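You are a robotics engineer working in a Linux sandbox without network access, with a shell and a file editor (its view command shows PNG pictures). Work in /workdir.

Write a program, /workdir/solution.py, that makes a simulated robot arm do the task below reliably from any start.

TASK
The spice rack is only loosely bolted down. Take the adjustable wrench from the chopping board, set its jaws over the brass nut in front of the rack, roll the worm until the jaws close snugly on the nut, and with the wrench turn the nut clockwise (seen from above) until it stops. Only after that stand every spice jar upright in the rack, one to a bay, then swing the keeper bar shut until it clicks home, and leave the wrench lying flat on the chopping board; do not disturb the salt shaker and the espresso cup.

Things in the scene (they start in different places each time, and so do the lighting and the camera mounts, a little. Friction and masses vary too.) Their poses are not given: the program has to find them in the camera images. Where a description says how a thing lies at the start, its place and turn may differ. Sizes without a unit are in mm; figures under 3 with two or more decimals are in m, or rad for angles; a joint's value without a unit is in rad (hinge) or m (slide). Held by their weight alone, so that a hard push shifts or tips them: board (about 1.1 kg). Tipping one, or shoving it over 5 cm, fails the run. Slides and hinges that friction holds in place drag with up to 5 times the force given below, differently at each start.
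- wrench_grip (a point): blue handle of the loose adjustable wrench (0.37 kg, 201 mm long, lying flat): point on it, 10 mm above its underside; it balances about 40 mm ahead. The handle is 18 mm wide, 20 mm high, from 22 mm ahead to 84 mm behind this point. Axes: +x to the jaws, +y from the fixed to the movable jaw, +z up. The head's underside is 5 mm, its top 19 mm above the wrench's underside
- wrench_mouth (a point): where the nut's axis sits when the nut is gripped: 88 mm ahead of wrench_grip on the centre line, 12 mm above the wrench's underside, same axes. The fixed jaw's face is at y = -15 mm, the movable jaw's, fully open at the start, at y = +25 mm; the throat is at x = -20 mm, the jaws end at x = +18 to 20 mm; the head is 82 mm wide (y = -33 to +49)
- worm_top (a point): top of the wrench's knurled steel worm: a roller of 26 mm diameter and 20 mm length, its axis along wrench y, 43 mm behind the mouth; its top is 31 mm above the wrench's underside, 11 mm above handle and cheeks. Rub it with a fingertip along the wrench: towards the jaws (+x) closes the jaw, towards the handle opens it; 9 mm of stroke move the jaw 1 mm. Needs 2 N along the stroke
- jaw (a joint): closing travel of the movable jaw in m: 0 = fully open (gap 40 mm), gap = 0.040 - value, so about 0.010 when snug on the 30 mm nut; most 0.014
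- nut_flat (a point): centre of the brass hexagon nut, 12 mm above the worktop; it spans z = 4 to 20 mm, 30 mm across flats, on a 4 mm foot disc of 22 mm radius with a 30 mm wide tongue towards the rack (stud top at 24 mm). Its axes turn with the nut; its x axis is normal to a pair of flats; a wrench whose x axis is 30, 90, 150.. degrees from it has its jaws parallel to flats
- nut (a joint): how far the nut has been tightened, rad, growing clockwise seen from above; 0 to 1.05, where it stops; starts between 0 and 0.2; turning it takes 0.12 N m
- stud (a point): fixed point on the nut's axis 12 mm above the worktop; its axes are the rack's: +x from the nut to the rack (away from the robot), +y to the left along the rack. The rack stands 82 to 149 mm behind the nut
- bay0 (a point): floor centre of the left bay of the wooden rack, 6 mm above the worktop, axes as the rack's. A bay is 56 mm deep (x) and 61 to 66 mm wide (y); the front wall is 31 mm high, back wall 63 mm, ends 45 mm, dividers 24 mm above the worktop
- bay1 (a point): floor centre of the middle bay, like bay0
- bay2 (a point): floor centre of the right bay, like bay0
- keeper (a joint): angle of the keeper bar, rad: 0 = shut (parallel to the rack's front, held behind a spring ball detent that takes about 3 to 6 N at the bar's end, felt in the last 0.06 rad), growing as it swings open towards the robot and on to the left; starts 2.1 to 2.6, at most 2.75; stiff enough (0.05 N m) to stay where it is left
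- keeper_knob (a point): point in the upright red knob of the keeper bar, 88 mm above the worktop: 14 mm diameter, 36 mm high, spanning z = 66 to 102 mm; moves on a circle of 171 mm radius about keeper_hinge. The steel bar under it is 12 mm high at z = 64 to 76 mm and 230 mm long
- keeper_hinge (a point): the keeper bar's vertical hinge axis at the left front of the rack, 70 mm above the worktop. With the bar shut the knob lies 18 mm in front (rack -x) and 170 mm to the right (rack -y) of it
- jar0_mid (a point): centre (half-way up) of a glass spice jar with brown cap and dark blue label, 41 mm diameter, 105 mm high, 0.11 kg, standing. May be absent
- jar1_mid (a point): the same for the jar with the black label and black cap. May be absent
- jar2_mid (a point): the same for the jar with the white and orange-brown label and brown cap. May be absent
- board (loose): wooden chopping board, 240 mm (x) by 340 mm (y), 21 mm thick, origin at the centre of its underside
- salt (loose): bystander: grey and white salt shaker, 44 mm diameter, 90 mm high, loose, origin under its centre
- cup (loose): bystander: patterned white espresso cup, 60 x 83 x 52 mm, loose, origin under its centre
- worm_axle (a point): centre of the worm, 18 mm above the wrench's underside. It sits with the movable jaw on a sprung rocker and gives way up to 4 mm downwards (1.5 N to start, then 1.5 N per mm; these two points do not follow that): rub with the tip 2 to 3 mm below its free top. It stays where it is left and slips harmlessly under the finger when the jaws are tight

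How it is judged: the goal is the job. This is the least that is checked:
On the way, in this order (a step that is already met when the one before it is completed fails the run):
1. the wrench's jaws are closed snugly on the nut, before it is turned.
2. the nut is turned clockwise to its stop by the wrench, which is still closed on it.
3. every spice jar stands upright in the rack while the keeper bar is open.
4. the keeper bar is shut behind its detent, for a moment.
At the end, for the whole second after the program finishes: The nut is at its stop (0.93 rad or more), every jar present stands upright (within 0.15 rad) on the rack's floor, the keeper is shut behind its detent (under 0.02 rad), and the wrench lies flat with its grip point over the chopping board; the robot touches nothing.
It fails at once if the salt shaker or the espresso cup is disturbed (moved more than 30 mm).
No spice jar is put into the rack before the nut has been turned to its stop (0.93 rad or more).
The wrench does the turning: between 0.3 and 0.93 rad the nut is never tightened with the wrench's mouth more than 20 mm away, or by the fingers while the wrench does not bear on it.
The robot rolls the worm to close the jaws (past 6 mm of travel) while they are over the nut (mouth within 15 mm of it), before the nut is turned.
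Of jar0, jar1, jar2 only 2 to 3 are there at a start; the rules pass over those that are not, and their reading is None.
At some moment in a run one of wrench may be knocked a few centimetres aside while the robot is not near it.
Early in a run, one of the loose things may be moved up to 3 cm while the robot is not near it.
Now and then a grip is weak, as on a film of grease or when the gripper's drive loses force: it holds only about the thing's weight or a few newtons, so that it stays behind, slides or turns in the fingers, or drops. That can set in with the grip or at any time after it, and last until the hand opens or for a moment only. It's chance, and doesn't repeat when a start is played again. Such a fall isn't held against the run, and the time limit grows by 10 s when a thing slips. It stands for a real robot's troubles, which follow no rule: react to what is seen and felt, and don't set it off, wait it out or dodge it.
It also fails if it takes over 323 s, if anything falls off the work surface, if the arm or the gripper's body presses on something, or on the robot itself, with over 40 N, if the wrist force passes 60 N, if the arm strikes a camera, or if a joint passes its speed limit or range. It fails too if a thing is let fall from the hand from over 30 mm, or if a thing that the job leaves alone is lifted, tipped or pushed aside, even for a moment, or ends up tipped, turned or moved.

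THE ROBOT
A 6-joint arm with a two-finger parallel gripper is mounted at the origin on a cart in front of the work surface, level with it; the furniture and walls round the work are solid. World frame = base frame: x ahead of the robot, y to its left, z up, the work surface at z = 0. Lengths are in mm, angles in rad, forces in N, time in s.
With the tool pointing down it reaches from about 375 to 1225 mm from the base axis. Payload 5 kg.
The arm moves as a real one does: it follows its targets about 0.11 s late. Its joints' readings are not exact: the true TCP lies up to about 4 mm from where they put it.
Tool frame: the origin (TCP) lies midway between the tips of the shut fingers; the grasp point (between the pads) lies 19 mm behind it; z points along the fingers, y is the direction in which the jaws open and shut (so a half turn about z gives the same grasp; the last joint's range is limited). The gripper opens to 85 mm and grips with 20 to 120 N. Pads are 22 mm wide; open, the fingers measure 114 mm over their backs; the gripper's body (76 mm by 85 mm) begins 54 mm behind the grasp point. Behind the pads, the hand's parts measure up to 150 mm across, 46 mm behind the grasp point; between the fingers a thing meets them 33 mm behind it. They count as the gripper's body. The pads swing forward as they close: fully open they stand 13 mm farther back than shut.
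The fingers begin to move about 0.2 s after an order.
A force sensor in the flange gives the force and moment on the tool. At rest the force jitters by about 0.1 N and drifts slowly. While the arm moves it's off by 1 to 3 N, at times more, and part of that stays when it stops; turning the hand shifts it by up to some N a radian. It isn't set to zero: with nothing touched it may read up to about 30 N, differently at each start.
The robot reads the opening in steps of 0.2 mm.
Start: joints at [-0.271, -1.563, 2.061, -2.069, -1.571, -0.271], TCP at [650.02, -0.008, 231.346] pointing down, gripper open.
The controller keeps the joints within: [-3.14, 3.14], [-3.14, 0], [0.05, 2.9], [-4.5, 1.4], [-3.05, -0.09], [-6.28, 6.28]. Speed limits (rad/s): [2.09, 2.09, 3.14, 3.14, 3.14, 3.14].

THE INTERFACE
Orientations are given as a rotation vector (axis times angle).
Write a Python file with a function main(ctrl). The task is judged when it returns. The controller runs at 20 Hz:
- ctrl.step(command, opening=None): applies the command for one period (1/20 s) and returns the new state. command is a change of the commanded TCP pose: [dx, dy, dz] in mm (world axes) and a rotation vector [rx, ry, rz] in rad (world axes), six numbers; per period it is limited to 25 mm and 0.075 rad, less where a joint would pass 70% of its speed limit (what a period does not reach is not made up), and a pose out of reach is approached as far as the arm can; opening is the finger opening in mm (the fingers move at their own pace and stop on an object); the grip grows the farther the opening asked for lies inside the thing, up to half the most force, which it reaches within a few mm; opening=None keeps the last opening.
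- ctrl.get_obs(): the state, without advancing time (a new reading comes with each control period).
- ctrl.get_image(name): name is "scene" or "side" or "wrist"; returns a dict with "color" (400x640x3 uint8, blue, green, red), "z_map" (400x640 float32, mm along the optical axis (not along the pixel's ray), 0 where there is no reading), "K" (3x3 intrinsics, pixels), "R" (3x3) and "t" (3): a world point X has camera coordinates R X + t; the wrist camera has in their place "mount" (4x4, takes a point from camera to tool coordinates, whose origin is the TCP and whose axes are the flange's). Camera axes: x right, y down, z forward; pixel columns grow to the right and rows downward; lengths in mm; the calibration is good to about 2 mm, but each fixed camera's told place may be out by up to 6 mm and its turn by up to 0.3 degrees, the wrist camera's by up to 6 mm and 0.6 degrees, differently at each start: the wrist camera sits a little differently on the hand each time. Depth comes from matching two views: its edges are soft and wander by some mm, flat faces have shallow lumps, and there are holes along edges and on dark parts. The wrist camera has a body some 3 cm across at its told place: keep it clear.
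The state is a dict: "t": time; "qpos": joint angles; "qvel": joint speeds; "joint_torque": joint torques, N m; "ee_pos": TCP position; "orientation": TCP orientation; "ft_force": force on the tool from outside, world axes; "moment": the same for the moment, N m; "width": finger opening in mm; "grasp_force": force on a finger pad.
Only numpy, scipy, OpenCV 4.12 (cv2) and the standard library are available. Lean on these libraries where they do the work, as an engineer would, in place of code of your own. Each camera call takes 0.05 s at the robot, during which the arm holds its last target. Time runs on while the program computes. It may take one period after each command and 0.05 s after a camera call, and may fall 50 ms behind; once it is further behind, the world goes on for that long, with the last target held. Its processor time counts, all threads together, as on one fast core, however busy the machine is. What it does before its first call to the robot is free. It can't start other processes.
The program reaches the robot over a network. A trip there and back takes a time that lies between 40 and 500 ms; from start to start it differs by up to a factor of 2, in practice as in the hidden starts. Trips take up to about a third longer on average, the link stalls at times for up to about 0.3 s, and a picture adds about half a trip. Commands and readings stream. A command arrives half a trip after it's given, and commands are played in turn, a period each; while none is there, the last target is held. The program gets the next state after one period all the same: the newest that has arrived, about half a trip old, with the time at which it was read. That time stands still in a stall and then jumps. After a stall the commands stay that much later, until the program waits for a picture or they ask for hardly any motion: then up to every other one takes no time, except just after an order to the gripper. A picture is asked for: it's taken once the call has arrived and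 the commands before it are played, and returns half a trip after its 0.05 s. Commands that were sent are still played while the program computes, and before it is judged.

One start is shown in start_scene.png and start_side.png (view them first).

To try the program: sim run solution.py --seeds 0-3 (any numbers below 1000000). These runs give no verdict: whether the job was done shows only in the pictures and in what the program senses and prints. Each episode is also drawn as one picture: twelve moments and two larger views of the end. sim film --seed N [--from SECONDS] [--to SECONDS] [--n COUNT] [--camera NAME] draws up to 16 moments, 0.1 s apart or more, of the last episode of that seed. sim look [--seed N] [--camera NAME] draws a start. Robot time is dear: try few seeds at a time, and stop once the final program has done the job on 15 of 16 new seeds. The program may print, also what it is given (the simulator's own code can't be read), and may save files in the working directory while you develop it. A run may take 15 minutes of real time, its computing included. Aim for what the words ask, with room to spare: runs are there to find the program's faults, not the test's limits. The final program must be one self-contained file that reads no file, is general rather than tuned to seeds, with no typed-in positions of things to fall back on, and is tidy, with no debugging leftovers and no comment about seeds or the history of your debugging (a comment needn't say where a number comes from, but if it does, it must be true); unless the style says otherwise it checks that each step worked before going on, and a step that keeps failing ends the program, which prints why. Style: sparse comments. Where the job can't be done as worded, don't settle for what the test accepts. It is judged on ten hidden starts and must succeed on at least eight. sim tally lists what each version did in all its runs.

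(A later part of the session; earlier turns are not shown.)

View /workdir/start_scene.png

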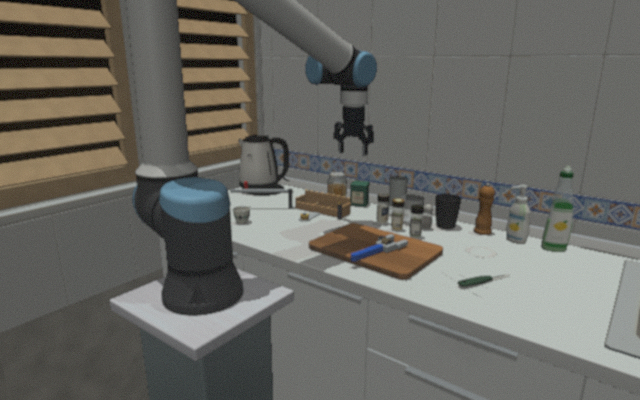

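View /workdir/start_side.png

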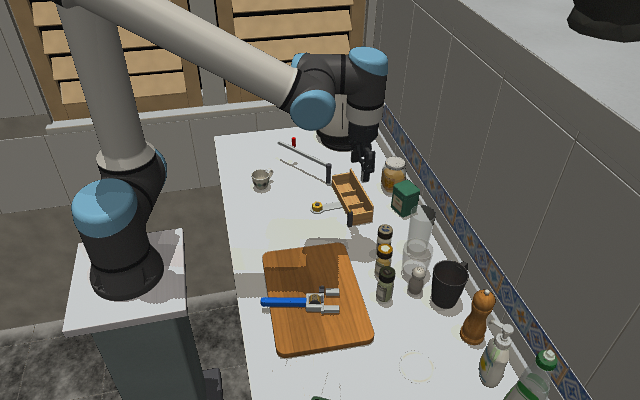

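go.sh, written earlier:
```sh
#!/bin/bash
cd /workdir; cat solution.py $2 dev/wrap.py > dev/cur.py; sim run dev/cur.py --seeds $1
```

```bash
cd /workdir && sed -n 1,420p solution.py
```

```bash
cd /workdir && sed -n 420,800p solution.py
```

```bash
cd /workdir && sed -n 800,1250p solution.py; cat dev/go.sh dev/x_part.py; sim tally
```

```text
"""Tighten the rack's nut with the wrench, rack the spice jars and shut the keeper.

Lengths are in mm, heights are above the worktop. A hand pose is (x, y, z, yaw, lean);
a frame is (x, y, heading).
"""
import cv2
import numpy as np
from scipy.optimize import least_squares
from scipy.spatial import cKDTree
from scipy.spatial.transform import Rotation

DT = 0.05
BOARD_TOP = 20.5
NEAREST = 410.0  # least x for hand positions that can be chosen freely

PAD_HALF_WIDTH = 11.0
PAD_EDGE_TO_TIP = 4.4

# Wrench outline as (x0, x1, y0, y1) about its grip point.
WRENCH_BODY = [(-92, 30, -9, 9), (22, 68, -22, 22), (60, 68, -33, 49), (60, 106, -30, -15)]
WRENCH_JAW = [(72, 108, 25, 40), (55, 68, 22, 42)]
WRENCH_TOP_FACES = [(-80, 28, -4, 4), (26, 52, 15, 19), (26, 64, -19, -15), (64, 102, -27, -18), (76, 104, 28, 31)]
WRENCH_TOP = 19.5
MOUTH, WORM, WORM_TOP = 88.0, 45.0, 31.0
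CHEEKS, CHEEK_WIDTH = 37.0, 44.0
TURN_GRIP = 4.0
WRENCH_CARRY = 34.0
STROKE = 20.0

NUT_STOP = 1.05

# Rack layout about the nut.
BAYS = [(115.0, 66.0), (115.0, 0.0), (115.0, -66.0)]
BAY_FLOOR = 6.0
BACK_WALL = 146.0
HINGE = (76.0, 122.0)
LANE = 20.0
KNOB_SHUT = (-18.0, -170.0)

JAR_RADIUS, JAR_HEIGHT = 20.5, 105.0
JAR_GRIP, JAR_CARRY = 66.0, 43.0
JAR_OPENING, JAR_SQUEEZE = 60.0, 39.4


class Failure(Exception):
    pass


def wrap(angle, period=2 * np.pi):
    return (angle + period / 2) % period - period / 2


def unit(angle):
    return np.array([np.cos(angle), np.sin(angle)])


def rot2(angle):
    c, s = unit(angle)
    return np.array([[c, -s], [s, c]])


def to_world(frame, point):
    return np.asarray(frame[:2]) + np.asarray(point, float) @ rot2(frame[2]).T


def to_local(frame, points):
    return (np.asarray(points)[..., :2] - frame[:2]) @ rot2(frame[2])


def attitude(pose):
    return Rotation.from_euler("xyz", [np.pi, pose[4], pose[3]])


def box_distance(xy, box):
    x0, x1, y0, y1 = box
    a = np.abs(xy[..., 0] - (x0 + x1) / 2) - (x1 - x0) / 2
    b = np.abs(xy[..., 1] - (y0 + y1) / 2) - (y1 - y0) / 2
    return np.hypot(np.maximum(a, 0), np.maximum(b, 0)) + np.minimum(np.maximum(a, b), 0)


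def hexagon_distance(xy):
    return np.abs(xy @ unit(np.arange(3) * np.pi / 3)).max(-1) - 15


def blobs(mask, least):
    """Connected parts of a mask, largest first."""
    closed = cv2.morphologyEx(mask.astype(np.uint8), cv2.MORPH_CLOSE, np.ones((3, 3), np.uint8))
    _, labels, stats, _ = cv2.connectedComponentsWithStats(closed)
    order = 1 + np.argsort(-stats[1:, cv2.CC_STAT_AREA])
    return [(labels == i) & mask for i in order if stats[i, cv2.CC_STAT_AREA] >= least]


def fit_plane(points, plane, tolerances):
    """Refine z = plane . (x, y, 1) on the points that lie near it."""
    rows = np.c_[points[:, :2], np.ones(len(points))]
    for tolerance in tolerances:
        near = np.abs(points[:, 2] - rows @ plane) < tolerance
        if near.sum() < 50:
            break
        plane = np.linalg.lstsq(rows[near], points[near, 2], rcond=None)[0]
    return plane


def camera_points(image):
    k, depth = image["K"], np.where(image["z_map"] > 0, image["z_map"], np.nan)
    v, u = np.indices(depth.shape, dtype=np.float32)
    return np.dstack([(u - k[0, 2]) / k[0, 0] * depth, (v - k[1, 2]) / k[1, 1] * depth, depth])


class View:
    """A picture with a world point for each pixel (NaN where there is none)."""

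    def __init__(self, color, points, eye):
        self.color, self.points, self.eye = color, points, eye
        self.z = points[..., 2]
        self.hue, self.saturation, self.value = cv2.split(cv2.cvtColor(color, cv2.COLOR_BGR2HSV))

    def tinted(self, low, high, saturation):
        return (self.hue >= low) & (self.hue <= high) & (self.saturation > saturation) & (self.value > 20)

    def near(self, centre, radius):
        return np.hypot(self.points[..., 0] - centre[0], self.points[..., 1] - centre[1]) < radius

    def outline(self, height, rise):
        """Points where `height` crosses zero, and the same sight lines `rise` mm higher."""
        found = []
        for a, b in ((np.s_[1:], np.s_[:-1]), (np.s_[:, 1:], np.s_[:, :-1])):
            edge = height[a] * height[b] < 0
            share = (height[a][edge] / (height[a][edge] - height[b][edge]))[:, None]
            found.append(self.points[a][edge] * (1 - share) + self.points[b][edge] * share)
        low = np.vstack(found)
        return np.stack([low, low + (self.eye - low) * (rise / (self.eye[2] - low[:, 2:]))])


def fingertip_error(image):
    """Error of the told camera place, from where it puts the tips of the shut fingers."""
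    mount = image["mount"]
    points = camera_points(image) @ mount[:3, :3].T + mount[:3, 3]
    pads = np.all(np.abs(points - [PAD_HALF_WIDTH, 0, -5]) < [12, 20, 22], axis=2).astype(np.uint8)
    pads = cv2.morphologyEx(pads, cv2.MORPH_CLOSE, np.ones((3, 3), np.uint8))
    pads = cv2.morphologyEx(pads, cv2.MORPH_OPEN, np.ones((5, 5), np.uint8))
    rows = np.flatnonzero(pads.sum(1) > 20)
    if not len(rows):
        raise Failure("the wrist camera does not see the fingertips")
    row = rows[0]
    column = int(round(np.nonzero(pads[row + 2:row + 8])[1].mean()))
    grey = image["color"].mean(2)

    def edge(profile, start, length):
        slope = np.abs(np.diff(profile[start:start + length]))
        weight = slope * (np.abs(np.arange(len(slope)) - slope.argmax()) <= 2)
        return start + 0.5 + np.average(np.arange(len(slope)), weights=weight + 1e-9)

    v = edge(grey[:, column - 12:column + 13].mean(1), row - 6, 12)
    row = int(round(v))
    across = grey[row + 3:row + 9].mean(0)
    u = (edge(across, column - 24, 14) + edge(across, column + 11, 14)) / 2
    face = np.nanmedian(points[row + 5:row + 30, column - 12:column + 13, 0])
    ray = mount[:3, :3] @ np.linalg.solve(image["K"], [u, v, 1])
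    seen = mount[:3, 3] + ray * (face - mount[0, 3]) / ray[0]
    return seen - [PAD_HALF_WIDTH, 0, -PAD_EDGE_TO_TIP]


class Robot:
    def __init__(self, ctrl):
        self.ctrl = ctrl
        self.state = ctrl.get_obs()
        self.turn = Rotation.from_rotvec(self.state["orientation"])
        x_axis = self.turn.apply([1, 0, 0])
        self.pose = np.r_[self.state["ee_pos"], np.arctan2(x_axis[1], x_axis[0]), 0]
        self.worktop = 0.0
        self.mount_error = np.zeros(3)
        self.opening = None

    @property
    def force(self):
        return np.asarray(self.state["ft_force"])

    def step(self, pose=None):
        pose = self.pose if pose is None else np.array(pose, float)
        turn = attitude(pose)
        command = np.r_[pose[:3] - self.pose[:3], (turn * self.turn.inv()).as_rotvec()]
        self.state = self.ctrl.step(command, self.opening)
        self.pose, self.turn = pose, turn

    def lag(self):
        return self.pose[:3] + [0, 0, self.worktop] - self.state["ee_pos"]

    def settle(self):
        for count in range(40):
            self.step()
            twist = (self.turn * Rotation.from_rotvec(self.state["orientation"]).inv()).magnitude()
            slack = 1 if count < 14 else 8  # a load keeps the arm slightly off its target
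            if count >= 2 and np.linalg.norm(self.lag()) < 0.1 * slack and twist < 0.002 * slack:
                return
        raise Failure("the arm does not reach its target")

    def resting_force(self):
        self.settle()
        readings = []
        for _ in range(4):
            self.step()
            readings.append(self.force)
        return np.mean(readings, 0)

    def follow(self, path, periods, stop=None):
        """Run smoothly along path(0..1); False if stop() ended it early."""
        ramp = min(6, max(1, int(periods)))
        speeds = np.convolve(np.ones(int(np.ceil(max(periods, ramp)))), np.ones(ramp))
        for share in np.cumsum(speeds) / speeds.sum():
            self.step(path(share))
            if stop and stop():
                return False
        return True

    def target(self, xy=None, z=None, yaw=None, lean=None):
        pose = self.pose.copy()
        for index, value in ((slice(0, 2), xy), (2, z), (3, yaw), (4, lean)):
            if value is not None:
                pose[index] = value
        return pose

    def move(self, xy=None, z=None, yaw=None, lean=None, speed=280.0, spin=1.1, stop=None):
        start = self.pose
        change = self.target(xy, z, yaw, lean) - start
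        seconds = max(np.linalg.norm(change[:3]) / speed, np.linalg.norm(change[3:]) / spin)
        return self.follow(lambda share: start + change * share, seconds / DT, stop)

    def creep(self, path, length, stop, lead=0.7):
        """Feel along path(0..1), never over `lead` mm ahead of the last reading; True once stop()."""
        steps = int(np.ceil(length / (lead / 4)))
        for count in range(1, steps + 1):
            for _ in range(30):
                if stop():
                    return True
                if np.linalg.norm(self.lag()) < lead:
                    break
                self.step()
            self.step(path(count / steps))
        self.settle()
        return stop()

    def creep_down(self, z, stop, lead=0.7):
        start = self.pose
        change = self.target(z=z) - start
        return self.creep(lambda share: start + change * share, abs(change[2]), stop, lead)

    def set_down(self, z, beyond, speed, light, firm):
        """Lower a held thing to z and up to `beyond` farther, by feel once it bears `light` N."""
        rest = self.resting_force()
        self.move(z=min(z + 1.5, self.pose[2]), speed=speed, stop=lambda: self.force[2] - rest[2] > light)
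        return self.creep_down(z - beyond, lambda: self.force[2] - rest[2] > firm)

    def grip(self, opening):
        """Order an opening and wait until the fingers stand."""
        self.opening = opening
        history = []
        for count in range(60):
            self.step()
            now, width = self.state["t"], self.state["width"]
            history.append((now, width))
            steady = all(abs(w - width) < 0.3 for t, w in history if t > now - 0.2)
            answered = abs(width - opening) < 0.5 or abs(width - history[0][1]) > 3 or now > history[0][0] + 1.2
            if steady and answered and count > 4:
                break
        return width

    def push_guard(self, limit):
        rest = self.resting_force()
        return lambda: np.linalg.norm(self.force - rest) > limit

    def fixed_view(self, name):
        image = self.ctrl.get_image(name)
        return View(image["color"], (camera_points(image) - image["t"]) @ image["R"], -image["t"] @ image["R"])

    def wrist_image(self):
        self.settle()
        return self.ctrl.get_image("wrist")

    def look(self, image=None):
        """Wrist view with the hand cut out, levelled on the worktop and the board."""
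        image = image or self.wrist_image()
        mount, tcp = image["mount"], self.pose[:3]
        eye = mount[:3, 3] - self.mount_error
        tool = camera_points(image) @ mount[:3, :3].T + eye
        x, y, z = np.abs(tool[..., 0]), np.abs(tool[..., 1]), tool[..., 2]
        hand = (z < -50) | ((z < 0) & (x < 14) & (y > self.state["width"] / 2 - 1))
        tool[cv2.dilate(hand.astype(np.uint8), np.ones((13, 13), np.uint8)) > 0] = np.nan

        turn = self.turn.as_matrix()
        sample = tool[::4, ::4].reshape(-1, 3) @ turn.T + [0, 0, tcp[2]]
        sample = sample[np.abs(sample[:, 2] - BOARD_TOP / 2) < BOARD_TOP]
        sample[sample[:, 2] > BOARD_TOP / 2, 2] -= BOARD_TOP
        if len(sample) > 1500:
            a, b, height = fit_plane(sample, np.array([0, 0, np.median(sample[:, 2])]), (3, 2, 1.5, 1.2))
            turn = Rotation.from_rotvec([-b, a, 0]).as_matrix() @ turn
            self.worktop += height
            self.pose = self.pose - [0, 0, height, 0, 0]
        return View(image["color"], tool @ turn.T + self.pose[:3], turn @ eye + self.pose[:3])


def find_nut(view):
    """Rough centre of the nut, or None."""
    for blob in blobs((view.z > 14) & (view.z < 28), 150):
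        centre, radius = cv2.minEnclosingCircle(view.points[blob][:, :2].astype(np.float32))
        free_standing = (view.near(centre, 35) & (view.z > 33)).sum() < 20
        if 13 < radius < 26 and free_standing and view.tinted(10, 35, 50)[blob].mean() > 0.45:
            return np.array(centre)
    return None


def fit_rack(view, nut):
    """The rack's frame at the nut, from the top of its back wall."""
    wall = view.points[np.abs(view.z - 62.5) < 3]

    def on_wall(heading):
        return box_distance(to_local([*nut, heading], wall), (BACK_WALL - 6, BACK_WALL + 6, -95, 95)) < 0

    heading = max(np.arange(-1, 1, 0.02), key=lambda h: on_wall(h).sum())
    for _ in range(3):
        top = to_local([*nut, heading], wall[on_wall(heading)])
        if len(top) < 200 or np.ptp(top[:, 1]) < 150:
            raise Failure("the rack is not to be seen behind the nut")
        heading -= np.arctan(np.polyfit(top[:, 1], top[:, 0], 1)[0])
    return np.r_[nut, heading]


def fit_nut(view, centre):
    """The nut's frame, from its brass outline; the heading is only known up to a sixth of a turn."""
    blue, _, red = cv2.split(view.color.astype(np.float32))
    warmth = (red - blue) / (red + blue + 1)
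    around = view.near(centre, 27)
    steel, brass = np.percentile(warmth[around], [20, 85]) if around.sum() > 500 else (0, 0)
    if brass - steel < 0.1:
        raise Failure("the nut is not where it was seen")
    seen = view.outline(np.where(around & ~view.near(centre, 11), warmth - (steel + brass) / 2, np.nan), 0)[0]
    edge = np.stack([seen + (view.eye - seen) * (z - seen[:, 2:]) / (view.eye[2] - seen[:, 2:]) for z in (4, 12, 20)])

    def misfit(frame):
        return hexagon_distance(to_local(frame, edge)).min(0) - frame[3]

    fits = [least_squares(misfit, [*centre, heading, 0], loss="cauchy", f_scale=0.5, x_scale=[1, 1, 0.05, 1])
            for heading in (0, np.pi / 6)]
    return min(fits, key=lambda fit: fit.cost).x[:3]


def find_board(view):
    """Centre of the chopping board in a fixed camera's view, or None."""
    for blob in blobs(view.tinted(5, 28, 60) & (view.z > 8) & (view.z < 34), 1500):
        centre, size, _ = cv2.minAreaRect(view.points[blob][:, :2].astype(np.float32))
        if 190 < min(size) < 300 and 280 < max(size) < 400:
            return np.array(centre)
    return None


def find_handle(view, rack):
    """Rough frame and underside height of the wrench, from its blue handle, or None."""
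    blue = view.tinted(100, 125, 85) & (view.z > -5) & (view.z < 75) & (view.points[..., 0] < rack[0] + BACK_WALL)
    for blob in blobs(blue, 50):
        points = view.points[blob]
        centre = points[:, :2].mean(0)
        axis = np.linalg.eigh(np.cov(points[:, :2].T))[1][:, 1]
        frame = np.r_[centre, np.arctan2(axis[1], axis[0])]
        (back, right), (front, left) = np.percentile(to_local(frame, points), [1, 99], axis=0)
        if not 45 < front - back < 140 or left - right > 35:
            continue
        top = np.percentile(points[:, 2], 75)
        raised = to_local(frame, view.points[(np.abs(view.z - top - 2) < 12) & ~blue])
        ahead = (box_distance(raised, (front, front + 45, -22, 22)) < 0).sum()
        behind = (box_distance(raised, (back - 45, back, -22, 22)) < 0).sum()
        if ahead >= behind:
            return np.r_[to_world(frame, (front - 22, 0)), frame[2]], top - WRENCH_TOP
        return np.r_[to_world(frame, (back + 22, 0)), wrap(frame[2] + np.pi)], top - WRENCH_TOP
    return None


class Wrench:
    """The wrench fitted to a wrist view: frame, jaw travel, height of its underside and tilt."""

    def __init__(self, view, frame, base, jaw, nut=None):
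        state = np.r_[frame, jaw]
        plane = np.array([0, 0, base + WRENCH_TOP])
        region = box_distance(to_local(frame, view.points), (-100, 118, -42, 58)) < 0
        points = view.points[region]
        self.view, self.found = view, False
        for scale in (3.0, 0.6):
            local = to_local(state, points)
            faces = np.min([box_distance(local, box) for box in WRENCH_TOP_FACES], 0) < 0
            plane = fit_plane(points[faces], plane, (9, 4, 2))
            height = view.z - view.points[..., :2] @ plane[:2] - plane[2]
            edge = view.outline(np.where(region, height + 9, np.nan), 9)
            if nut is not None:
                edge = edge[:, hexagon_distance(to_local(nut, edge)).min(0) > 3]
            if edge.shape[1] < 250:
                return
            edge = edge[:, ::2]
            fit = least_squares(self.misfit, state, args=(edge,), loss="cauchy", f_scale=scale,
                                x_scale=[1, 1, 0.015, 1], max_nfev=20)
            state = fit.x
        self.frame, self.jaw = state[:3], state[3]
        self.base = plane @ [*to_world(state, (CHEEKS, 0)), 1] - WRENCH_TOP
        self.tilt = np.hypot(*plane[:2])
        self.pitch = -np.arctan(plane[:2] @ unit(state[2]))
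        self.found = np.mean(np.abs(fit.fun) < 2) > 0.55 and np.mean(np.abs(height[region][faces]) < 3) > 0.7

    def exclude(self, points):
        return points[self.misfit(np.r_[self.frame, self.jaw], points[None]) > 10]

    @staticmethod
    def misfit(state, edge):
        local = to_local(state, edge)
        parts = [box_distance(local, box) for box in WRENCH_BODY]
        parts += [box_distance(local + [0, state[3]], box) for box in WRENCH_JAW]
        return np.min(parts, axis=(0, 1))


def find_jars(view):
    """Centres (x, y, z) of the caps of upright jars."""
    caps = []
    for floor in (0, BAY_FLOOR, BOARD_TOP):
```

```text
    for floor in (0, BAY_FLOOR, BOARD_TOP):
        for blob in blobs(np.abs(view.z - floor - JAR_HEIGHT) < 3.5, 400):
            points = view.points[blob]
            cap = points.mean(0)
            narrow, wide = np.sqrt(np.linalg.eigvalsh(np.cov(points[:, :2].T)))
            reach = np.linalg.norm(points - cap, axis=1)
            disc = 8.3 < narrow and wide < 12 and np.mean(reach < 10) > 0.1 and np.mean(reach > 25) < 0.02
            whole = blob[2:-2, 2:-2].sum() == len(points)
            if disc and whole and points[:, 2].std() < 1.5:
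                caps.append(cap)
    return caps


def find_fallen_jar(view, known, caps):
    """Centre and bottom-to-cap axis of a jar among the points that are neither `known` nor under `caps`."""
    fresh = view.z > 10
    for cap in caps:
        fresh &= ~view.near(cap, JAR_RADIUS + 6)
    fresh[fresh] = known.query(view.points[fresh], distance_upper_bound=7)[0] > 7
    fresh &= solid_pixels(view)

    def axis_of(state):
        return np.r_[np.sin(state[3]) * unit(state[4]), np.cos(state[3])]

    def misfit(state, points):
        along = (points - state[:3]) @ axis_of(state)
        out = np.linalg.norm(points - state[:3] - along[:, None] * axis_of(state), axis=1)
        return box_distance(np.c_[along, out], (-JAR_HEIGHT / 2, JAR_HEIGHT / 2, -JAR_RADIUS, JAR_RADIUS))

    for blob in blobs(fresh, 900)[:3]:
        points, brightness = view.points[blob], view.value[blob]
        sample = points[::len(points) // 400]
        long = np.linalg.eigh(np.cov(sample[:, :2].T))[1][:, 1]
        fits = [least_squares(misfit, [*(sample.mean(0) - [0, 0, 15]), tilt, np.arctan2(long[1], long[0])],
                              args=(sample,), loss="soft_l1", x_scale=[1, 1, 1, 0.03, 0.03], max_nfev=25)
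                for tilt in (np.pi / 2, 0.9, -0.9, 0.4, -0.4)]
        state = min(fits, key=lambda fit: fit.cost).x
        centre, axis = state[:3], axis_of(state) * np.sign(np.cos(state[3]))
        on_jar = np.abs(misfit(state, points)) < 3
        if on_jar.mean() < 0.7 or centre[2] < JAR_RADIUS - 4:
            continue
        along = (points[on_jar] - centre) @ axis
        if axis[2] < 0.5:
            if np.ptp(along) < 60:
                continue
            # The cap is the darker end.
            low, high = np.percentile(along, [1, 99])
            ends = [np.percentile(brightness[on_jar][end], 65) for end in (along < low + 17, along > high - 17)]
            axis = axis if ends[1] < ends[0] else -axis
        return centre, axis
    return None


def find_knob(view):
    red = (view.tinted(0, 6, 100) | view.tinted(172, 179, 100)) & (view.z > 75) & (view.z < 110)
    for blob in blobs(red, 40):
        points = view.points[blob]
        return points[points[:, 2] > np.percentile(points[:, 2], 90) - 2, :2].mean(0)
    return None


def solid_pixels(view, window=3):
    """Pixels that are not stray ones trailing from an edge."""
    z = np.nan_to_num(view.z, nan=-100).astype(np.float32)
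    return cv2.dilate(z, np.ones((window, window), np.uint8)) - z < 12


def obstacle_points(view, above=10, window=3):
    points = view.points[::2, ::2][(solid_pixels(view, window) & (view.z > above))[::2, ::2]]
    if len(points) < 6:
        return points[:0]
    return points[cKDTree(points).query(points, [6], distance_upper_bound=6)[0][:, 0] < 6]


def without(obstacles, cap):
    return obstacles[np.linalg.norm(obstacles[:, :2] - cap[:2], axis=1) > JAR_RADIUS + 7]


def hand_clearance(obstacles, pose, opening):
    """Least gap between the obstacles and the hand as it comes in along its fingers."""
    tool = attitude(pose).inv().apply(obstacles - pose[:3])
    backs, knuckles = opening / 2 + 15, 56 + 0.23 * opening
    parts = [(0, (-13, 13, -backs, backs)), (28, (-20, 20, -backs - 18, backs + 18)),
             (60, (-22, 22, -knuckles, knuckles)), (68, (-40, 40, -46, 46)), (120, (-50, 92, -50, 50))]
    return min(np.hypot(np.maximum(box_distance(tool, box), 0), np.maximum(tool[:, 2] + start, 0)).min(initial=99)
               for start, box in parts)


def route_height(obstacles, route):
    """Lowest height of a carried jar's bottom that clears the obstacles along a route."""
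    gap = np.full(len(obstacles), np.inf)
    for a, b in zip(route, route[1:]):
        share = np.clip((obstacles[:, :2] - a) @ (b - a) / max((b - a) @ (b - a), 1e-6), 0, 1)
        gap = np.minimum(gap, np.linalg.norm(obstacles[:, :2] - a - share[:, None] * (b - a), axis=1))
    under_jar = obstacles[gap < JAR_RADIUS + 6, 2].max(initial=0)
    under_hand = obstacles[gap < 65, 2].max(initial=0) - JAR_GRIP
    return max(under_jar + 12, under_hand + 12, JAR_CARRY)


def wrench_route(obstacles, start, goal, front):
    """Hand frames that take the held wrench to a goal well clear of the obstacles, no nearer than x = front."""
    def cost(route):
        total = 0
        for a, b in zip(route, route[1:]):
            length = np.linalg.norm((b - a) * [1, 1, 100])
            for frame in np.linspace(a, b, int(length / 20) + 2):
                gap = box_distance(to_local(frame, obstacles), (-130, 72, -35, 50)).min(initial=99)
                total += max(50 - gap, 0) ** 2 / 10
            total += 30 + length
        return total

    routes = []
    for lane in {start[0], goal[0], *np.arange(front, min(start[0], goal[0]), 30)}:
        first, middle, last = ((lane, y) for y in np.linspace(start[1], goal[1], 3))
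        for corners in ([first, last], [first, middle], [middle, last], [middle]):
            for turning in range(len(corners)):
                via = [np.r_[xy, start[2] if i < turning else goal[2]] for i, xy in enumerate(corners)]
                routes.append([start, *via, goal])
    return min(routes, key=cost)[1:]


class Job:
    def __init__(self, ctrl):
        self.robot = Robot(ctrl)
        self.rack = self.rack_points = self.nut = self.board = None
        self.clutter = np.empty((0, 2))
        self.jaw = self.grip_depth = 0.0

    def say(self, text):
        print(f"{self.robot.state['t']:6.1f} s  {text}")

    def run(self):
        self.survey()
        wrench = self.close_jaws(self.set_wrench_on_nut())
        self.lay_wrench_on_board(self.turn_nut(wrench))
        self.check_nut()
        self.rack_jars()
        self.shut_keeper()
        self.check_wrench_on_board()

    def locate_board(self):
        for name in ("side", "scene"):
            centre = find_board(self.robot.fixed_view(name))
            if centre is not None:
                self.board = centre
                return
        if self.board is None:
            raise Failure("the chopping board is not to be seen")

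    def note_clutter(self, view):
        """Remember, on a 10 mm grid, what stands high enough to be in the carried wrench's way."""
        lowest = np.where(view.near(self.board, 230), 65, 35)  # the wrench itself lies on the board
        points = view.points[solid_pixels(view) & (view.z > lowest) & (view.z < 130) & view.near(self.board, 650)]
        cells, counts = np.unique(np.round(points[:, :2] / 10), axis=0, return_counts=True)
        self.clutter = np.vstack([self.clutter, 10 * cells[counts > 2]])

    def survey(self):
        robot = self.robot
        robot.opening = 0
        self.locate_board()
        self.note_clutter(robot.fixed_view("side"))
        robot.grip(0)
        start, errors = robot.pose[:2], []

        def calibrated_look():
            image = robot.wrist_image()
            errors.append(fingertip_error(image))
            robot.mount_error = np.median(errors, 0)
            return robot.look(image)

        for shift in ((-80, 90), (-160, 90), (-80, 230), (0, 90)):
            robot.move(start + shift)
            centre = find_nut(calibrated_look())
            if centre is not None:
                break
        else:
            raise Failure("the nut is not to be seen")
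        robot.move(centre - [40, 0], 130)
        for back in (40, 52):
            robot.move(centre - [back, 0], 60)
            nut = fit_nut(calibrated_look(), centre)
            centre = nut[:2]
        robot.move(z=130)
        robot.move(centre + [80, 0], 200)
        view = robot.look()
        self.note_clutter(view)
        self.rack = fit_rack(view, centre)
        points = obstacle_points(view, window=9)
        self.rack_points = points[box_distance(to_local(self.rack, points), (55, 150, -115, 140)) < 0]
        angle = 0.1 + wrap(self.rack[2] - nut[2] - 0.1, np.pi / 3)
        self.nut = np.r_[centre, self.rack[2] - angle]
        self.say(f"nut at {centre.round(1)}, tightened {angle:.2f} rad")

    def choose_flats(self, current=None):
        """The wrench's angle to the nut that leaves its handle room for the whole turn, and that room."""
        robot = self.robot
        robot.opening = 85
        robot.move(z=max(robot.pose[2], 130))
        robot.move((max(self.nut[0] - 100, NEAREST), self.nut[1]), 260, 0)
        view = robot.look()
        points = np.vstack([obstacle_points(view, window=9), self.rack_points])
        points = points[np.abs(np.linalg.norm(points[:, :2] - self.nut[:2], axis=1) - 145) < 110][::2]
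        rough = find_handle(view, self.rack)
        wrench = rough and Wrench(view, *rough, self.jaw, self.nut)
        if wrench and wrench.found:
            points = wrench.exclude(points)
        low = points[points[:, 2] < WRENCH_CARRY + WRENCH_TOP + 5]  # the handle passes under the keeper bar
        front, right, left = np.pi / 6, np.pi / 2, -np.pi / 6
        room = {}
        for flats in (front, right, left):
            gaps = [40]
            for heading in flats + np.linspace(self.nut[2], self.rack[2] - NUT_STOP - 0.08, 20):
                frame = self.mouth_frame(heading, -1)
                gaps.append(box_distance(to_local(frame, low), WRENCH_BODY[0]).min(initial=40))
                if hand_clearance(points, np.r_[to_world(frame, (TURN_GRIP, 0)), 4, heading, 0], 30) < 1:
                    gaps.append(-10)
            room[flats] = min(gaps)
        self.say("room for the turn: {:.0f} mm in front, {:.0f} mm right, {:.0f} mm left".format(*room.values()))
        flats = current if current and room[current] > 2 else max(front, right, key=room.get)
        if room[flats] < min(2, room[left]):
            flats = left
        if room[flats] < 0:
            raise Failure("there is no room to swing the wrench")
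        return flats, room[flats]

    def view_wrench(self, frame, base):
        self.robot.move(to_world(frame, (24, 0)), base + 70, wrap(frame[2]))
        return Wrench(self.robot.look(), frame, base, self.jaw, self.nut)

    def locate_wrench(self):
        robot = self.robot
        robot.opening = 70
        for name in ("side", "scene", "side", "scene"):
            robot.move(z=max(robot.pose[2], 130))
            rough = find_handle(robot.fixed_view(name), self.rack) or find_handle(robot.look(), self.rack)
            if rough is None:
                robot.move(self.board, 250, 0)
                continue
            robot.move(to_world(rough[0], (24, 0)), 130, wrap(rough[0][2]))
            rough = find_handle(robot.look(), self.rack) or rough
            for _ in range(3):
                wrench = self.view_wrench(*rough)
                if wrench.found and np.linalg.norm(wrench.frame[:2] - rough[0][:2]) < 8:
                    return wrench
                rough = (wrench.frame, wrench.base) if wrench.found else find_handle(wrench.view, self.rack)
                if rough is None:
                    break
        raise Failure("the wrench is not to be found")

    def held_wrench(self):
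        """The wrench as it sits in the hand, or None if it has slipped."""
        view = self.robot.look()
        x, y, z, yaw, _ = self.robot.pose
        frame = np.r_[to_world([x, y, yaw], (-CHEEKS, 0)), yaw]
        wrench = Wrench(view, frame, z - self.grip_depth, self.jaw)
        if wrench.found and wrench.tilt < 0.035 and abs(z - self.grip_depth - wrench.base) < 2.5:
            return wrench
        self.say("the wrench has slipped")
        return None

    def lift_wrench(self, wrench):
        """Take the wrench by the cheeks of its worm, where it balances."""
        robot = self.robot
        spot, yaw = to_world(wrench.frame, (CHEEKS, 0)), wrap(wrench.frame[2])
        lean = wrench.pitch if wrench.tilt > 0.04 else 0.0
        around = wrench.exclude(obstacle_points(wrench.view, wrench.base + 2))
        for opening, depth in ((66, 2), (54, 2), (54, 6), (54, 10)):
            if hand_clearance(around, np.r_[spot, wrench.base + depth + 3, yaw, lean], opening) > 1.5:
                break
        else:
            raise Failure("there is no room for the fingers beside the wrench")
        robot.opening = opening
        robot.move(spot + 40 * np.tan(lean) * unit(yaw), wrench.base + depth + 40, yaw, lean)
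        robot.grip(opening)
        held = robot.move(spot, wrench.base + depth, speed=60, stop=robot.push_guard(12))
        if held:
            robot.settle()
            held = abs(robot.grip(CHEEK_WIDTH - 8) - CHEEK_WIDTH) < 4
        if not held:
            self.say("the fingers missed the wrench")
            robot.grip(opening)
            robot.move(z=wrench.base + 70)
            robot.move(lean=0)
            return False
        self.grip_depth = depth
        robot.move(z=max(WRENCH_CARRY, wrench.base + 10 + 100 * abs(lean)) + depth, speed=50)
        robot.move(lean=0, spin=0.5)
        return True

    def holds_wrench(self):
        return self.robot.state["width"] > CHEEK_WIDTH - 4

    def let_wrench_go(self, relocate):
        """Set down a wrench that sits badly in the hand, if need be on the nearest flat place."""
        robot = self.robot
        if self.holds_wrench():
            if relocate:
                spots = [np.maximum(to_world(self.rack, (-100, -70)), (NEAREST, -np.inf)), self.board]
                robot.move(z=robot.pose[2] + 10, speed=50)
                robot.move(min(spots, key=lambda s: np.linalg.norm(s - robot.pose[:2])), speed=100)
            rest = robot.resting_force()
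            robot.creep_down(4, lambda: robot.force[2] - rest[2] > 4, lead=1.0)
        robot.grip(CHEEK_WIDTH + 10)
        robot.move(z=robot.pose[2] + 70)

    def fetch_wrench(self, wrench, frame):
        """Bring the wrench to above a frame; None if it does not get there."""
        robot = self.robot
        if not self.lift_wrench(wrench):
            return None
        if self.held_wrench() is None:
            self.let_wrench_go(relocate=wrench.tilt > 0.04)
            return None
        goal = np.r_[to_world(frame, (CHEEKS, 0)), wrap(frame[2])]
        for x, y, yaw in wrench_route(self.clutter, robot.pose[[0, 1, 3]], goal, max(self.board[0] - 50, NEAREST)):
            if not robot.move((x, y), yaw=yaw, speed=150, spin=0.7, stop=lambda: not self.holds_wrench()):
                break
        held = self.held_wrench()
        if held is None:
            self.let_wrench_go(relocate=False)
        return held

    def place_held(self, held, frame, base):
        """Hand pose that brings the held wrench to a frame and height."""
        pose = self.robot.pose
        xy = to_world(frame, to_local(held.frame, pose))
        return xy, base + pose[2] - held.base, pose[3] + wrap(frame[2] - held.frame[2])

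    def mouth_frame(self, heading, ahead=0.0, aside=0.0):
        """Wrench frame that has the nut's axis at (ahead, aside) of the mouth."""
        return np.r_[to_world([*self.nut[:2], heading], (-MOUTH - ahead, -aside)), heading]

    def seated(self, wrench):
        if not wrench.found:
            return False
        ahead, aside = to_local(wrench.frame, self.nut) - [MOUTH, 0]
        skew = wrap(wrench.frame[2] - self.nut[2] - np.pi / 6, np.pi / 3)
        return abs(ahead) < 6 and -2 < aside < 3 and abs(skew) < 0.06 and abs(wrench.base) < 2 and wrench.tilt < 0.04

    def set_wrench_on_nut(self):
        robot = self.robot
        flats, room = self.choose_flats()
        for _ in range(5):
            held = self.fetch_wrench(self.locate_wrench(), self.mouth_frame(self.nut[2] + flats, 0.5, 5))
            if held is None:
                continue
            self.nut_angle(held.view, self.rack[2] - self.nut[2])
            heading = self.nut[2] + flats
            # Come down with the nut midway between the jaws, then slide the fixed jaw up to it.
            xy, z, yaw = self.place_held(held, self.mouth_frame(heading - 0.04, 0.5, 5), 1.5)
            beside, _, square = self.place_held(held, self.mouth_frame(heading, -1.5, 0.7), 1.5)
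            robot.move(xy, yaw=yaw)
            touched = robot.set_down(z, 0, 18, 2.5, 8)
            if robot.pose[2] < z + 3:
                robot.move(z=robot.pose[2] + (1 if touched else 0))
                guard = robot.push_guard(8)
                robot.move(beside, yaw=square, speed=8, stop=guard)
                robot.creep_down(z - 1.2, guard)
            robot.grip(66)
            robot.move(z=60)
            wrench = self.view_wrench(self.mouth_frame(heading), 0)
            if self.seated(wrench) and room < 35:
                # The cup or the board may have been moved meanwhile.
                chosen = flats
                flats, room = self.choose_flats(chosen)
                if flats != chosen:
                    self.say("the wrench has to take other flats")
                    continue
                robot.opening = 70
                robot.move(to_world(wrench.frame, (24, 0)), 130, wrap(wrench.frame[2]))
                wrench = self.view_wrench(wrench.frame, 0)
            if self.seated(wrench):
                self.say("the jaws are over the nut")
                return wrench
            self.say("the jaws are not seated on the nut")
        raise Failure("the wrench could not be set over the nut")

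    def roll_worm(self, wrench, strokes):
        robot = self.robot
        start, end = (to_world(wrench.frame, (WORM + 1.5 + side * STROKE / 2, 0)) for side in (-1, 1))
        robot.opening = 0
```

```text
        robot.opening = 0
        robot.move(to_world(wrench.frame, (WORM, 0)), min(robot.pose[2], 130), wrap(wrench.frame[2]))
        robot.move(z=WORM_TOP + 20)
        robot.grip(0)
        robot.move(z=WORM_TOP + 1.5, speed=80)
        rest = robot.resting_force()
        if not robot.creep_down(WORM_TOP - 6, lambda: robot.force[2] - rest[2] > 3.5):
            raise Failure("the fingertips do not feel the worm")
        pressed = (robot.resting_force()[2] - rest[2] - 1.5) / 1.5
        depth = robot.pose[2] + np.clip(pressed, 0, 4) - 2.6
        for _ in range(strokes):
            robot.move(z=depth + 6, speed=50)
            robot.move(start, speed=100)
            robot.move(z=depth, speed=40)
            robot.step()
            robot.move(end, speed=35)
            robot.step()
        robot.move(z=depth + 20, speed=100)
        robot.opening = 70
        self.jaw = min(self.jaw + strokes * STROKE / 9, 10)
        wrench = self.view_wrench(wrench.frame, 0)
        if not wrench.found:
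            raise Failure("the wrench was lost from sight while its worm was rolled")
        self.jaw = wrench.jaw
        self.say(f"jaw travel {self.jaw:.1f} mm")
        return wrench

    def close_jaws(self, wrench):
        for _ in range(4):
            before = self.jaw
            wrench = self.roll_worm(wrench, int(np.ceil(max(10 - self.jaw, 0) * 9 / STROKE)) + 1)
            if self.jaw > 10.2 or (self.jaw > 9.3 and self.jaw - before < 0.4):
                return wrench
        raise Failure("the jaws do not close snugly on the nut")

    def swing(self, pivot, free, margin, limit, lead):
        """Push what lies between the fingers round a pivot: `free` rad briskly, then by feel to its stop."""
        robot = self.robot
        sense = np.sign(margin)
        radius = np.linalg.norm(robot.pose[:2] - pivot)

        def arc(angle):
            # Rising a little keeps the pads' friction from pressing the thing down.
            start = robot.pose
            return lambda share: np.r_[pivot + rot2(angle * share) @ (start[:2] - pivot),
                                       start[2:] + share * np.array([abs(angle), angle, 0])]

        def resistance():
            outward = (robot.pose[:2] - pivot) / radius
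            return sense * (robot.force - rest)[:2] @ [outward[1], -outward[0]]

        rest = robot.resting_force()
        if sense * free > 0:
            if not robot.follow(arc(free), abs(free) / 0.35 / DT, lambda: resistance() > 22):
                return False
            rest = robot.resting_force()
        stopped = robot.creep(arc(margin), abs(margin) * radius, lambda: resistance() > limit, lead)
        robot.follow(arc(-sense * lead / radius), 3)
        return stopped

    def nut_angle(self, view, expected):
        nut = fit_nut(view, self.nut[:2])
        angle = expected + wrap(self.rack[2] - nut[2] - expected, np.pi / 3)
        self.nut[2] = self.rack[2] - angle
        return angle

    def turn_nut(self, wrench):
        robot = self.robot
        angle = self.rack[2] - self.nut[2]
        for _ in range(4):
            robot.opening = 30
            robot.move(to_world(wrench.frame, (TURN_GRIP, 0)), 40, wrap(wrench.frame[2]))
            robot.grip(30)
            robot.move(z=4, speed=60, stop=robot.push_guard(12))
            robot.settle()
            robot.grip(19.5)
            # The jaws ride over the nut's corners a few newtons past the stop, so the limit is low.
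            free, limit = (angle + 0.03 - NUT_STOP, 4) if angle < NUT_STOP - 0.1 else (0, 11)
            stopped = self.swing(self.nut[:2], free, -0.17, limit, 1.3)
            robot.grip(30)
            turned = wrench.frame[2] - robot.pose[3]
            frame = self.mouth_frame(robot.pose[3], -3)
            robot.move(z=50)
            robot.opening = 70
            wrench = self.view_wrench(frame, 0)
            if not wrench.found:
                raise Failure("the wrench was lost from sight while the nut was turned")
            angle, self.jaw = self.nut_angle(wrench.view, angle + turned - 0.1), wrench.jaw
            self.say(f"nut turned to {angle:.2f} rad, stop felt: {stopped}")
            if angle > NUT_STOP - (0.05 if stopped else 0.025):
                return wrench
            if self.jaw < 9.8:
                wrench = self.close_jaws(wrench)
        raise Failure("the nut could not be turned to its stop")

    def lay_wrench_on_board(self, wrench):
        robot = self.robot
        self.locate_board()
        for _ in range(5):
            frame = np.r_[self.board - 20 * unit(wrench.frame[2]), wrench.frame[2]]
            held = self.fetch_wrench(wrench, frame)
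            if held is None:
                wrench = self.locate_wrench()
            else:
                robot.set_down(self.place_held(held, frame, BOARD_TOP + 0.8)[1], 0, 15, 2.5, 8)
                robot.grip(70)
                robot.move(z=robot.pose[2] + 60)
                wrench = self.view_wrench(frame, BOARD_TOP)
                wrench = wrench if wrench.found else self.locate_wrench()
            if self.on_board(wrench):
                self.say("the wrench lies on the board")
                return
        raise Failure("the wrench could not be laid on the board")

    def on_board(self, wrench):
        return (wrench.found and wrench.tilt < 0.04 and abs(wrench.base - BOARD_TOP) < 3
                and np.linalg.norm(wrench.frame[:2] - self.board) < 80)

    def check_wrench_on_board(self):
        self.robot.move(z=220)
        self.locate_board()
        wrench = self.locate_wrench()
        if not self.on_board(wrench):
            self.lay_wrench_on_board(wrench)
        self.robot.move(z=150)
        self.robot.settle()

    def check_nut(self):
        robot = self.robot
        robot.move(z=130)
        robot.move(to_world(self.rack, (-45, 0)), yaw=self.rack[2])
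        robot.move(z=60)
        angle = self.nut_angle(robot.look(), NUT_STOP)
        self.say(f"nut at {angle:.2f} rad")
        if angle < 0.95:
            raise Failure("the nut has come back from its stop")

    def survey_jars(self, expected=None):
        """Caps of the upright jars, obstacle points and views, sweeping from the rack to beyond the board.

        With a number expected, it ends once that many are seen, and otherwise looks farther afield.
        """
        robot = self.robot
        robot.opening = 85
        robot.move(z=max(robot.pose[2], 170))
        x, y = to_world(self.rack, (100, -25))
        end = self.board[1] - 200
        spots = [(x, along) for along in np.linspace(y, end, int((y - end) / 150) + 2)]
        if expected:
            spots += list(to_world(self.rack, [(-50, -200), (-50, -60), (-20, 90)]))
        views, seen = [], []
        for spot in spots:
            robot.move(spot, 270, np.pi / 2, speed=350, spin=1.3)
            views.append(robot.look())
            seen += [(np.linalg.norm(cap[:2] - views[-1].eye[:2]), cap) for cap in find_jars(views[-1])]
            caps = []
            for _, cap in sorted(seen, key=lambda item: item[0]):
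                if all(np.linalg.norm(cap[:2] - other[:2]) > 25 for other in caps):
                    caps.append(cap)
            if expected and len(caps) >= expected:
                break
        return caps, np.vstack([obstacle_points(view) for view in views]), views

    def bay_of(self, cap):
        for index, bay in enumerate(BAYS):
            if np.abs(to_local(self.rack, cap) - bay).max() < 17 and abs(cap[2] - JAR_HEIGHT - BAY_FLOOR) < 3:
                return index
        return None

    def rack_jars(self):
        caps, obstacles, views = self.survey_jars()
        total = len(caps)
        if not 2 <= total <= len(BAYS):
            raise Failure(f"{total} jars were seen, where 2 or 3 should stand")
        fixed = obstacles
        for cap in caps:
            fixed = without(fixed, cap)
        known = cKDTree(fixed)
        for _ in range(10):
            filled = {self.bay_of(cap) for cap in caps} - {None}
            self.say(f"{len(filled)} of {total} jars in the rack")
            if len(filled) >= total:
                return
            if len(caps) < total:
                self.stand_jar_up(known, caps, obstacles, views)
            else:
                free = [index for index in range(3) if index not in filled]
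                bay = BAYS[free[len(filled) - total]]
                waiting = [cap for cap in caps if self.bay_of(cap) is None]
                self.move_jar(min(waiting, key=lambda c: np.linalg.norm(to_local(self.rack, c) - bay)), bay, obstacles)
            caps, obstacles, views = self.survey_jars(total)
        raise Failure("the jars could not all be stood in the rack")

    def held_jar(self):
        """Height of the held jar's bottom, or None if the jar has left the hand."""
        view = self.robot.look()
        pose = self.robot.pose
        top = view.z[view.near(pose, JAR_RADIUS + 4) & (view.z > pose[2] + 6)]
        return np.percentile(top, 70) - JAR_HEIGHT if len(top) > 300 else None

    def take_jar(self, cap, obstacles):
        """Close the fingers on an upright jar, turned to where there is room."""
        robot = self.robot
        across = self.rack[2] + np.pi / 2
        robot.opening = JAR_OPENING
        robot.move(cap[:2] - 25 * unit(across), cap[2] + 80, across, spin=1.3)
        view = robot.look()
        cap = next((c for c in find_jars(view) if np.linalg.norm(c[:2] - cap[:2]) < 10), None)
        if cap is None:
            return False
        around = without(np.vstack([obstacles, obstacle_points(view, 40)]), cap)
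        around = around[np.linalg.norm(around[:, :2] - cap[:2], axis=1) < 130][::2]
        for rise, opening, wanted in ((0, JAR_OPENING, 7), (0, 50, 5), (14, 50, 4), (22, 48, 1)):
            z = cap[2] - JAR_HEIGHT + JAR_GRIP + rise
            options = [(min(hand_clearance(around, np.r_[cap[:2], z, yaw, 0], opening), 12), yaw)
                       for yaw in across + np.arange(-12, 4) * np.pi / 12]
            room, yaw = max(options, key=lambda option: option[0] - abs(option[1] - across))
            if room > wanted:
                break
        else:
            raise Failure("there is no room for the fingers beside a jar")
        robot.opening = opening
        robot.move(cap[:2], yaw=yaw)
        robot.move(z=cap[2] + 10)
        if not robot.move(z=z, speed=70, stop=robot.push_guard(8)):
            return False
        robot.settle()
        return robot.grip(JAR_SQUEEZE) > JAR_SQUEEZE + 0.3

    def carry_jar(self, route, speed, yaw=None):
        """Follow a route; returns the height of the jar's bottom, or None if it was lost on the way."""
        robot = self.robot
        for point in route:
            if not robot.move(point, yaw=yaw, speed=speed, spin=0.9, stop=lambda: robot.state["grasp_force"] < 0.2):
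                if self.held_jar() is None:
                    return None
                robot.move(point, yaw=yaw, speed=speed, spin=0.9)
        return self.held_jar()

    def move_jar(self, cap, bay, obstacles):
        """Carry a jar low along the front of the rack and in over its front wall."""
        robot = self.robot
        obstacles = without(obstacles, cap)
        start, gate = to_local(self.rack, cap), (LANE, 0.85 * bay[1])
        routes = [to_world(self.rack, [start, *via, gate]) for via in ([], [(LANE, -150)], [(LANE, start[1])])]
        route = min(routes, key=lambda r: route_height(obstacles, r) + np.hypot(*np.diff(r, axis=0).T).sum() / 50)
        floor = cap[2] - JAR_HEIGHT
        carry = max(route_height(obstacles, route), floor + 8)
        if self.take_jar(cap, obstacles):
            robot.move(z=robot.pose[2] + carry - floor, speed=90)
            bottom = self.held_jar()
            if bottom is not None and bottom > carry - 4:
                yaw = self.rack[2] + np.copysign(np.pi / 2, robot.pose[3] - self.rack[2])
                bottom, floor = self.carry_jar(route[1:], 140, yaw), BAY_FLOOR
                if bottom is not None:
                    robot.move(z=robot.pose[2] + JAR_CARRY - bottom, speed=90)
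                    bottom = self.carry_jar([to_world(self.rack, bay)], 110)
            if bottom is None or bottom < JAR_CARRY - 4:
                self.say("the jar has slipped")
            if bottom is not None:
                robot.set_down(robot.pose[2] - bottom + floor + 0.5, 2, 30, 3, 4)
        else:
            self.say("the fingers missed the jar")
        robot.grip(50)
        robot.move(z=max(robot.pose[2] + 60, 170), speed=150)

    def stand_jar_up(self, known, caps, obstacles, views):
        """Stand a fallen jar on the open worktop; one that lies flat is first laid there crosswise."""
        robot = self.robot

        def search(views):
            return next(filter(None, (find_fallen_jar(view, known, caps) for view in views)), None)

        jar = search(views)
        if jar is None:
            raise Failure("a jar is missing")
        crosswise = self.rack[2] + np.pi / 2
        for _ in range(3):
            yaw = crosswise + wrap(np.arctan2(jar[1][1], jar[1][0]) + np.pi - crosswise)
            robot.opening = 85
            robot.move(z=max(robot.pose[2], 180))
            robot.move(jar[0][:2] - 15 * unit(yaw), 180, yaw)
            view = robot.look()
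            jar = search([view])
            if jar is None:
                return
            centre, axis = jar
            yaw = crosswise + wrap(np.arctan2(axis[1], axis[0]) + np.pi - crosswise)
            tilt = np.arccos(axis[2])
            self.say(f"a jar lies tilted by {tilt:.2f} rad")
            obstacles = np.vstack([obstacles, obstacle_points(view)])
            along = np.clip((obstacles - centre) @ axis, -JAR_HEIGHT / 2 + 10, JAR_HEIGHT / 2 - 10)
            apart = np.linalg.norm(obstacles - centre - along[:, None] * axis, axis=1) > JAR_RADIUS + 12
            obstacles = np.vstack([obstacles[apart], known.data])
            spots = to_world(self.rack, [(x, y) for x in (-40, -60, -80) for y in range(-140, 1, 20)])
            spots[:, 0] = np.maximum(spots[:, 0], NEAREST)
            room = [box_distance(to_local([*spot, crosswise], obstacles), (-55, 55, -45, 45)).min() for spot in spots]
            yard = spots[np.argmax(room)]
            laid_out = np.linalg.norm(centre[:2] - yard) < 70 and abs(yaw - crosswise) < 0.5 and abs(axis[2]) < 0.2
            upright = tilt < 1.0 or laid_out
            lean = -np.pi / 4 if laid_out else 0.0
            self.regrip_jar(centre, axis, yaw, lean, upright, yard, obstacles)
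            if upright:
                return
            jar = np.r_[yard, JAR_RADIUS], np.r_[-unit(crosswise), 0]

    def regrip_jar(self, centre, axis, yaw, lean, upright, yard, obstacles):
        robot = self.robot
        fingers = attitude([0, 0, 0, yaw, lean]).apply([0, 0, 1])
        around = obstacles[np.linalg.norm(obstacles - centre, axis=1) < 200][::2]
        options = [(min(hand_clearance(around, np.r_[centre + along * axis + past * fingers, yaw, lean], opening), 6),
                    along, past, opening)
                   for along in ((22, 29, 36) if upright else (-36, -18, 0, 18, 36))
                   for past in (12, 5) for opening in (JAR_OPENING, 48)]
        room, along, past, opening = max(options, key=lambda o: o[0] - abs(o[1]) / 30 + o[2] / 8 + o[3] / 20)
        if room < 1.5:
            raise Failure("there is no room for the fingers beside a fallen jar")
        tips = centre + along * axis + past * fingers
        robot.opening = opening
        start = tips - 45 * fingers
        robot.move(start[:2], yaw=yaw, lean=lean)
        robot.move(z=start[2], speed=150)
        robot.grip(opening)
        reached = robot.move(tips[:2], tips[2], speed=20, stop=robot.push_guard(5))
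        robot.settle()
        if reached and robot.grip(JAR_SQUEEZE - 3) > JAR_SQUEEZE - 2:
            near_yard = np.linalg.norm(centre[:2] - yard) < 70
            lean += np.arccos(axis[2]) - (0 if upright else np.pi / 2)
            crosswise = self.rack[2] + np.pi / 2
            robot.move(z=tips[2] + 15, speed=40)
            robot.move(z=110 if near_yard else 200, speed=150)
            fingers = attitude([0, 0, 0, crosswise, lean]).apply([0, 0, 1])
            held = np.r_[yard, JAR_HEIGHT / 2 + along] if upright else np.r_[yard - along * unit(crosswise), JAR_RADIUS]
            tips = held + past * fingers
            robot.move(tips[:2], yaw=crosswise, lean=lean, speed=180, spin=0.9)
            robot.move(z=tips[2] + 14, speed=120)
            robot.set_down(tips[2] + 2, 6, 15, 2, 3)
        robot.grip(opening)
        back = robot.pose[:3] - 70 * fingers
        robot.move(back[:2], back[2], speed=100)
        robot.move(z=190)
        robot.move(lean=0)

    def locate_knob(self, angle, height):
        """The knob's place and the keeper's angle, looked for from above an expected angle."""
        hinge = to_world(self.rack, HINGE)
        shut = self.rack[2] + np.arctan2(KNOB_SHUT[1], KNOB_SHUT[0])
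        self.robot.move(hinge + (np.hypot(*KNOB_SHUT) + 25) * unit(shut - angle), height, shut - angle + np.pi)
        knob = find_knob(self.robot.look())
        if knob is None:
            raise Failure("the keeper's knob is not to be seen")
        return knob, angle + wrap(shut - np.arctan2(*(knob - hinge)[::-1]) - angle)

    def shut_keeper(self):
        robot = self.robot
        hinge = to_world(self.rack, HINGE)
        robot.opening = 60
        knob, angle = self.locate_knob(self.locate_knob(2.35, 240)[1], 150)
        for _ in range(3):
            robot.opening = 26
            yaw = robot.pose[3] + wrap(np.arctan2(*(hinge - knob)[::-1]) - robot.pose[3])
            robot.move(knob, 118, yaw)
            robot.grip(26)
            robot.move(z=85, speed=60, stop=robot.push_guard(10))
            robot.settle()
            robot.grip(16)
            stopped = self.swing(hinge, angle - 0.07, 0.14, 15, 0.9)
            robot.grip(22)
            robot.move(z=150)
            robot.opening = 60
            knob, angle = self.locate_knob(angle + yaw - robot.pose[3], 150)
            self.say(f"keeper at {angle:.3f} rad, stop felt: {stopped}")
            if stopped and angle < 0.02:
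                return
        raise Failure("the keeper does not shut")


def main(ctrl):
    job = Job(ctrl)
    try:
        job.run()
        job.say("done")
    except Failure as failure:
        job.say(f"stopped: {failure}")
#!/bin/bash
cd /workdir; cat solution.py $2 dev/wrap.py > dev/cur.py; sim run dev/cur.py --seeds $1

def _run(self):
    self.survey()
    wrench = self.close_jaws(self.set_wrench_on_nut())
    self.lay_wrench_on_board(self.turn_nut(wrench))
    self.check_nut()
Job.run=_run
versions 1-5: 10 runs
version 6, dev/cur.py: 1 runs, on seeds 4; peak wrist force 6 N, highest fall 4 mm, largest shift of a thing to be left alone 0 mm
version 7, dev/cur.py: 4 runs, on seeds 2-5; peak wrist force 62 N, highest fall 59 mm, largest shift of a thing to be left alone 0 mm
version 8, dev/cur.py: 3 runs, on seeds 2-4; peak wrist force 22 N, highest fall 48 mm, largest shift of a thing to be left alone 0 mm
version 9, dev/cur.py: 4 runs, on seeds 2-5; peak wrist force 15 N, highest fall 14 mm, largest shift of a thing to be left alone 0 mm
version 10, dev/cur.py: 4 runs, on seeds 10-13; peak wrist force 24 N, highest fall 0 mm, largest shift of a thing to be left alone 32 mm
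version 11, dev/cur.py: 40 runs, on seeds 10-49; peak wrist force 4 N, highest fall 0 mm, largest shift of a thing to be left alone 0 mm
version 12, dev/cur.py: 4 runs, on seeds 10,13-14,34; peak wrist force 3 N, highest fall 0 mm, largest shift of a thing to be left alone 0 mm
version 13, dev/cur.py: 16 runs, on seeds 11-12,14-15,22,26-27,30-31,33-34,36,39,46,48-49; peak wrist force 3 N, highest fall 0 mm, largest shift of a thing to be left alone 0 mm
version 14, dev/cur.py: 4 runs, on seeds 12,34,39,49; peak wrist force 29 N, highest fall 0 mm, largest shift of a thing to be left alone 0 mm
version 15, solution.py: 8 runs, on seeds 100-107; peak wrist force 24 N, highest fall 0 mm, largest shift of a thing to be left alone 0 mm
version 16, dev/cur.py: 4 runs, on seeds 39,102-103,107; peak wrist force 26 N, highest fall 0 mm, largest shift of a thing to be left alone 0 mm
version 17, dev/cur.py: 2 runs, on seeds 49,103; peak wrist force 19 N, highest fall 0 mm, largest shift of a thing to be left alone 0 mm
The program as it stands hasn't run.
```

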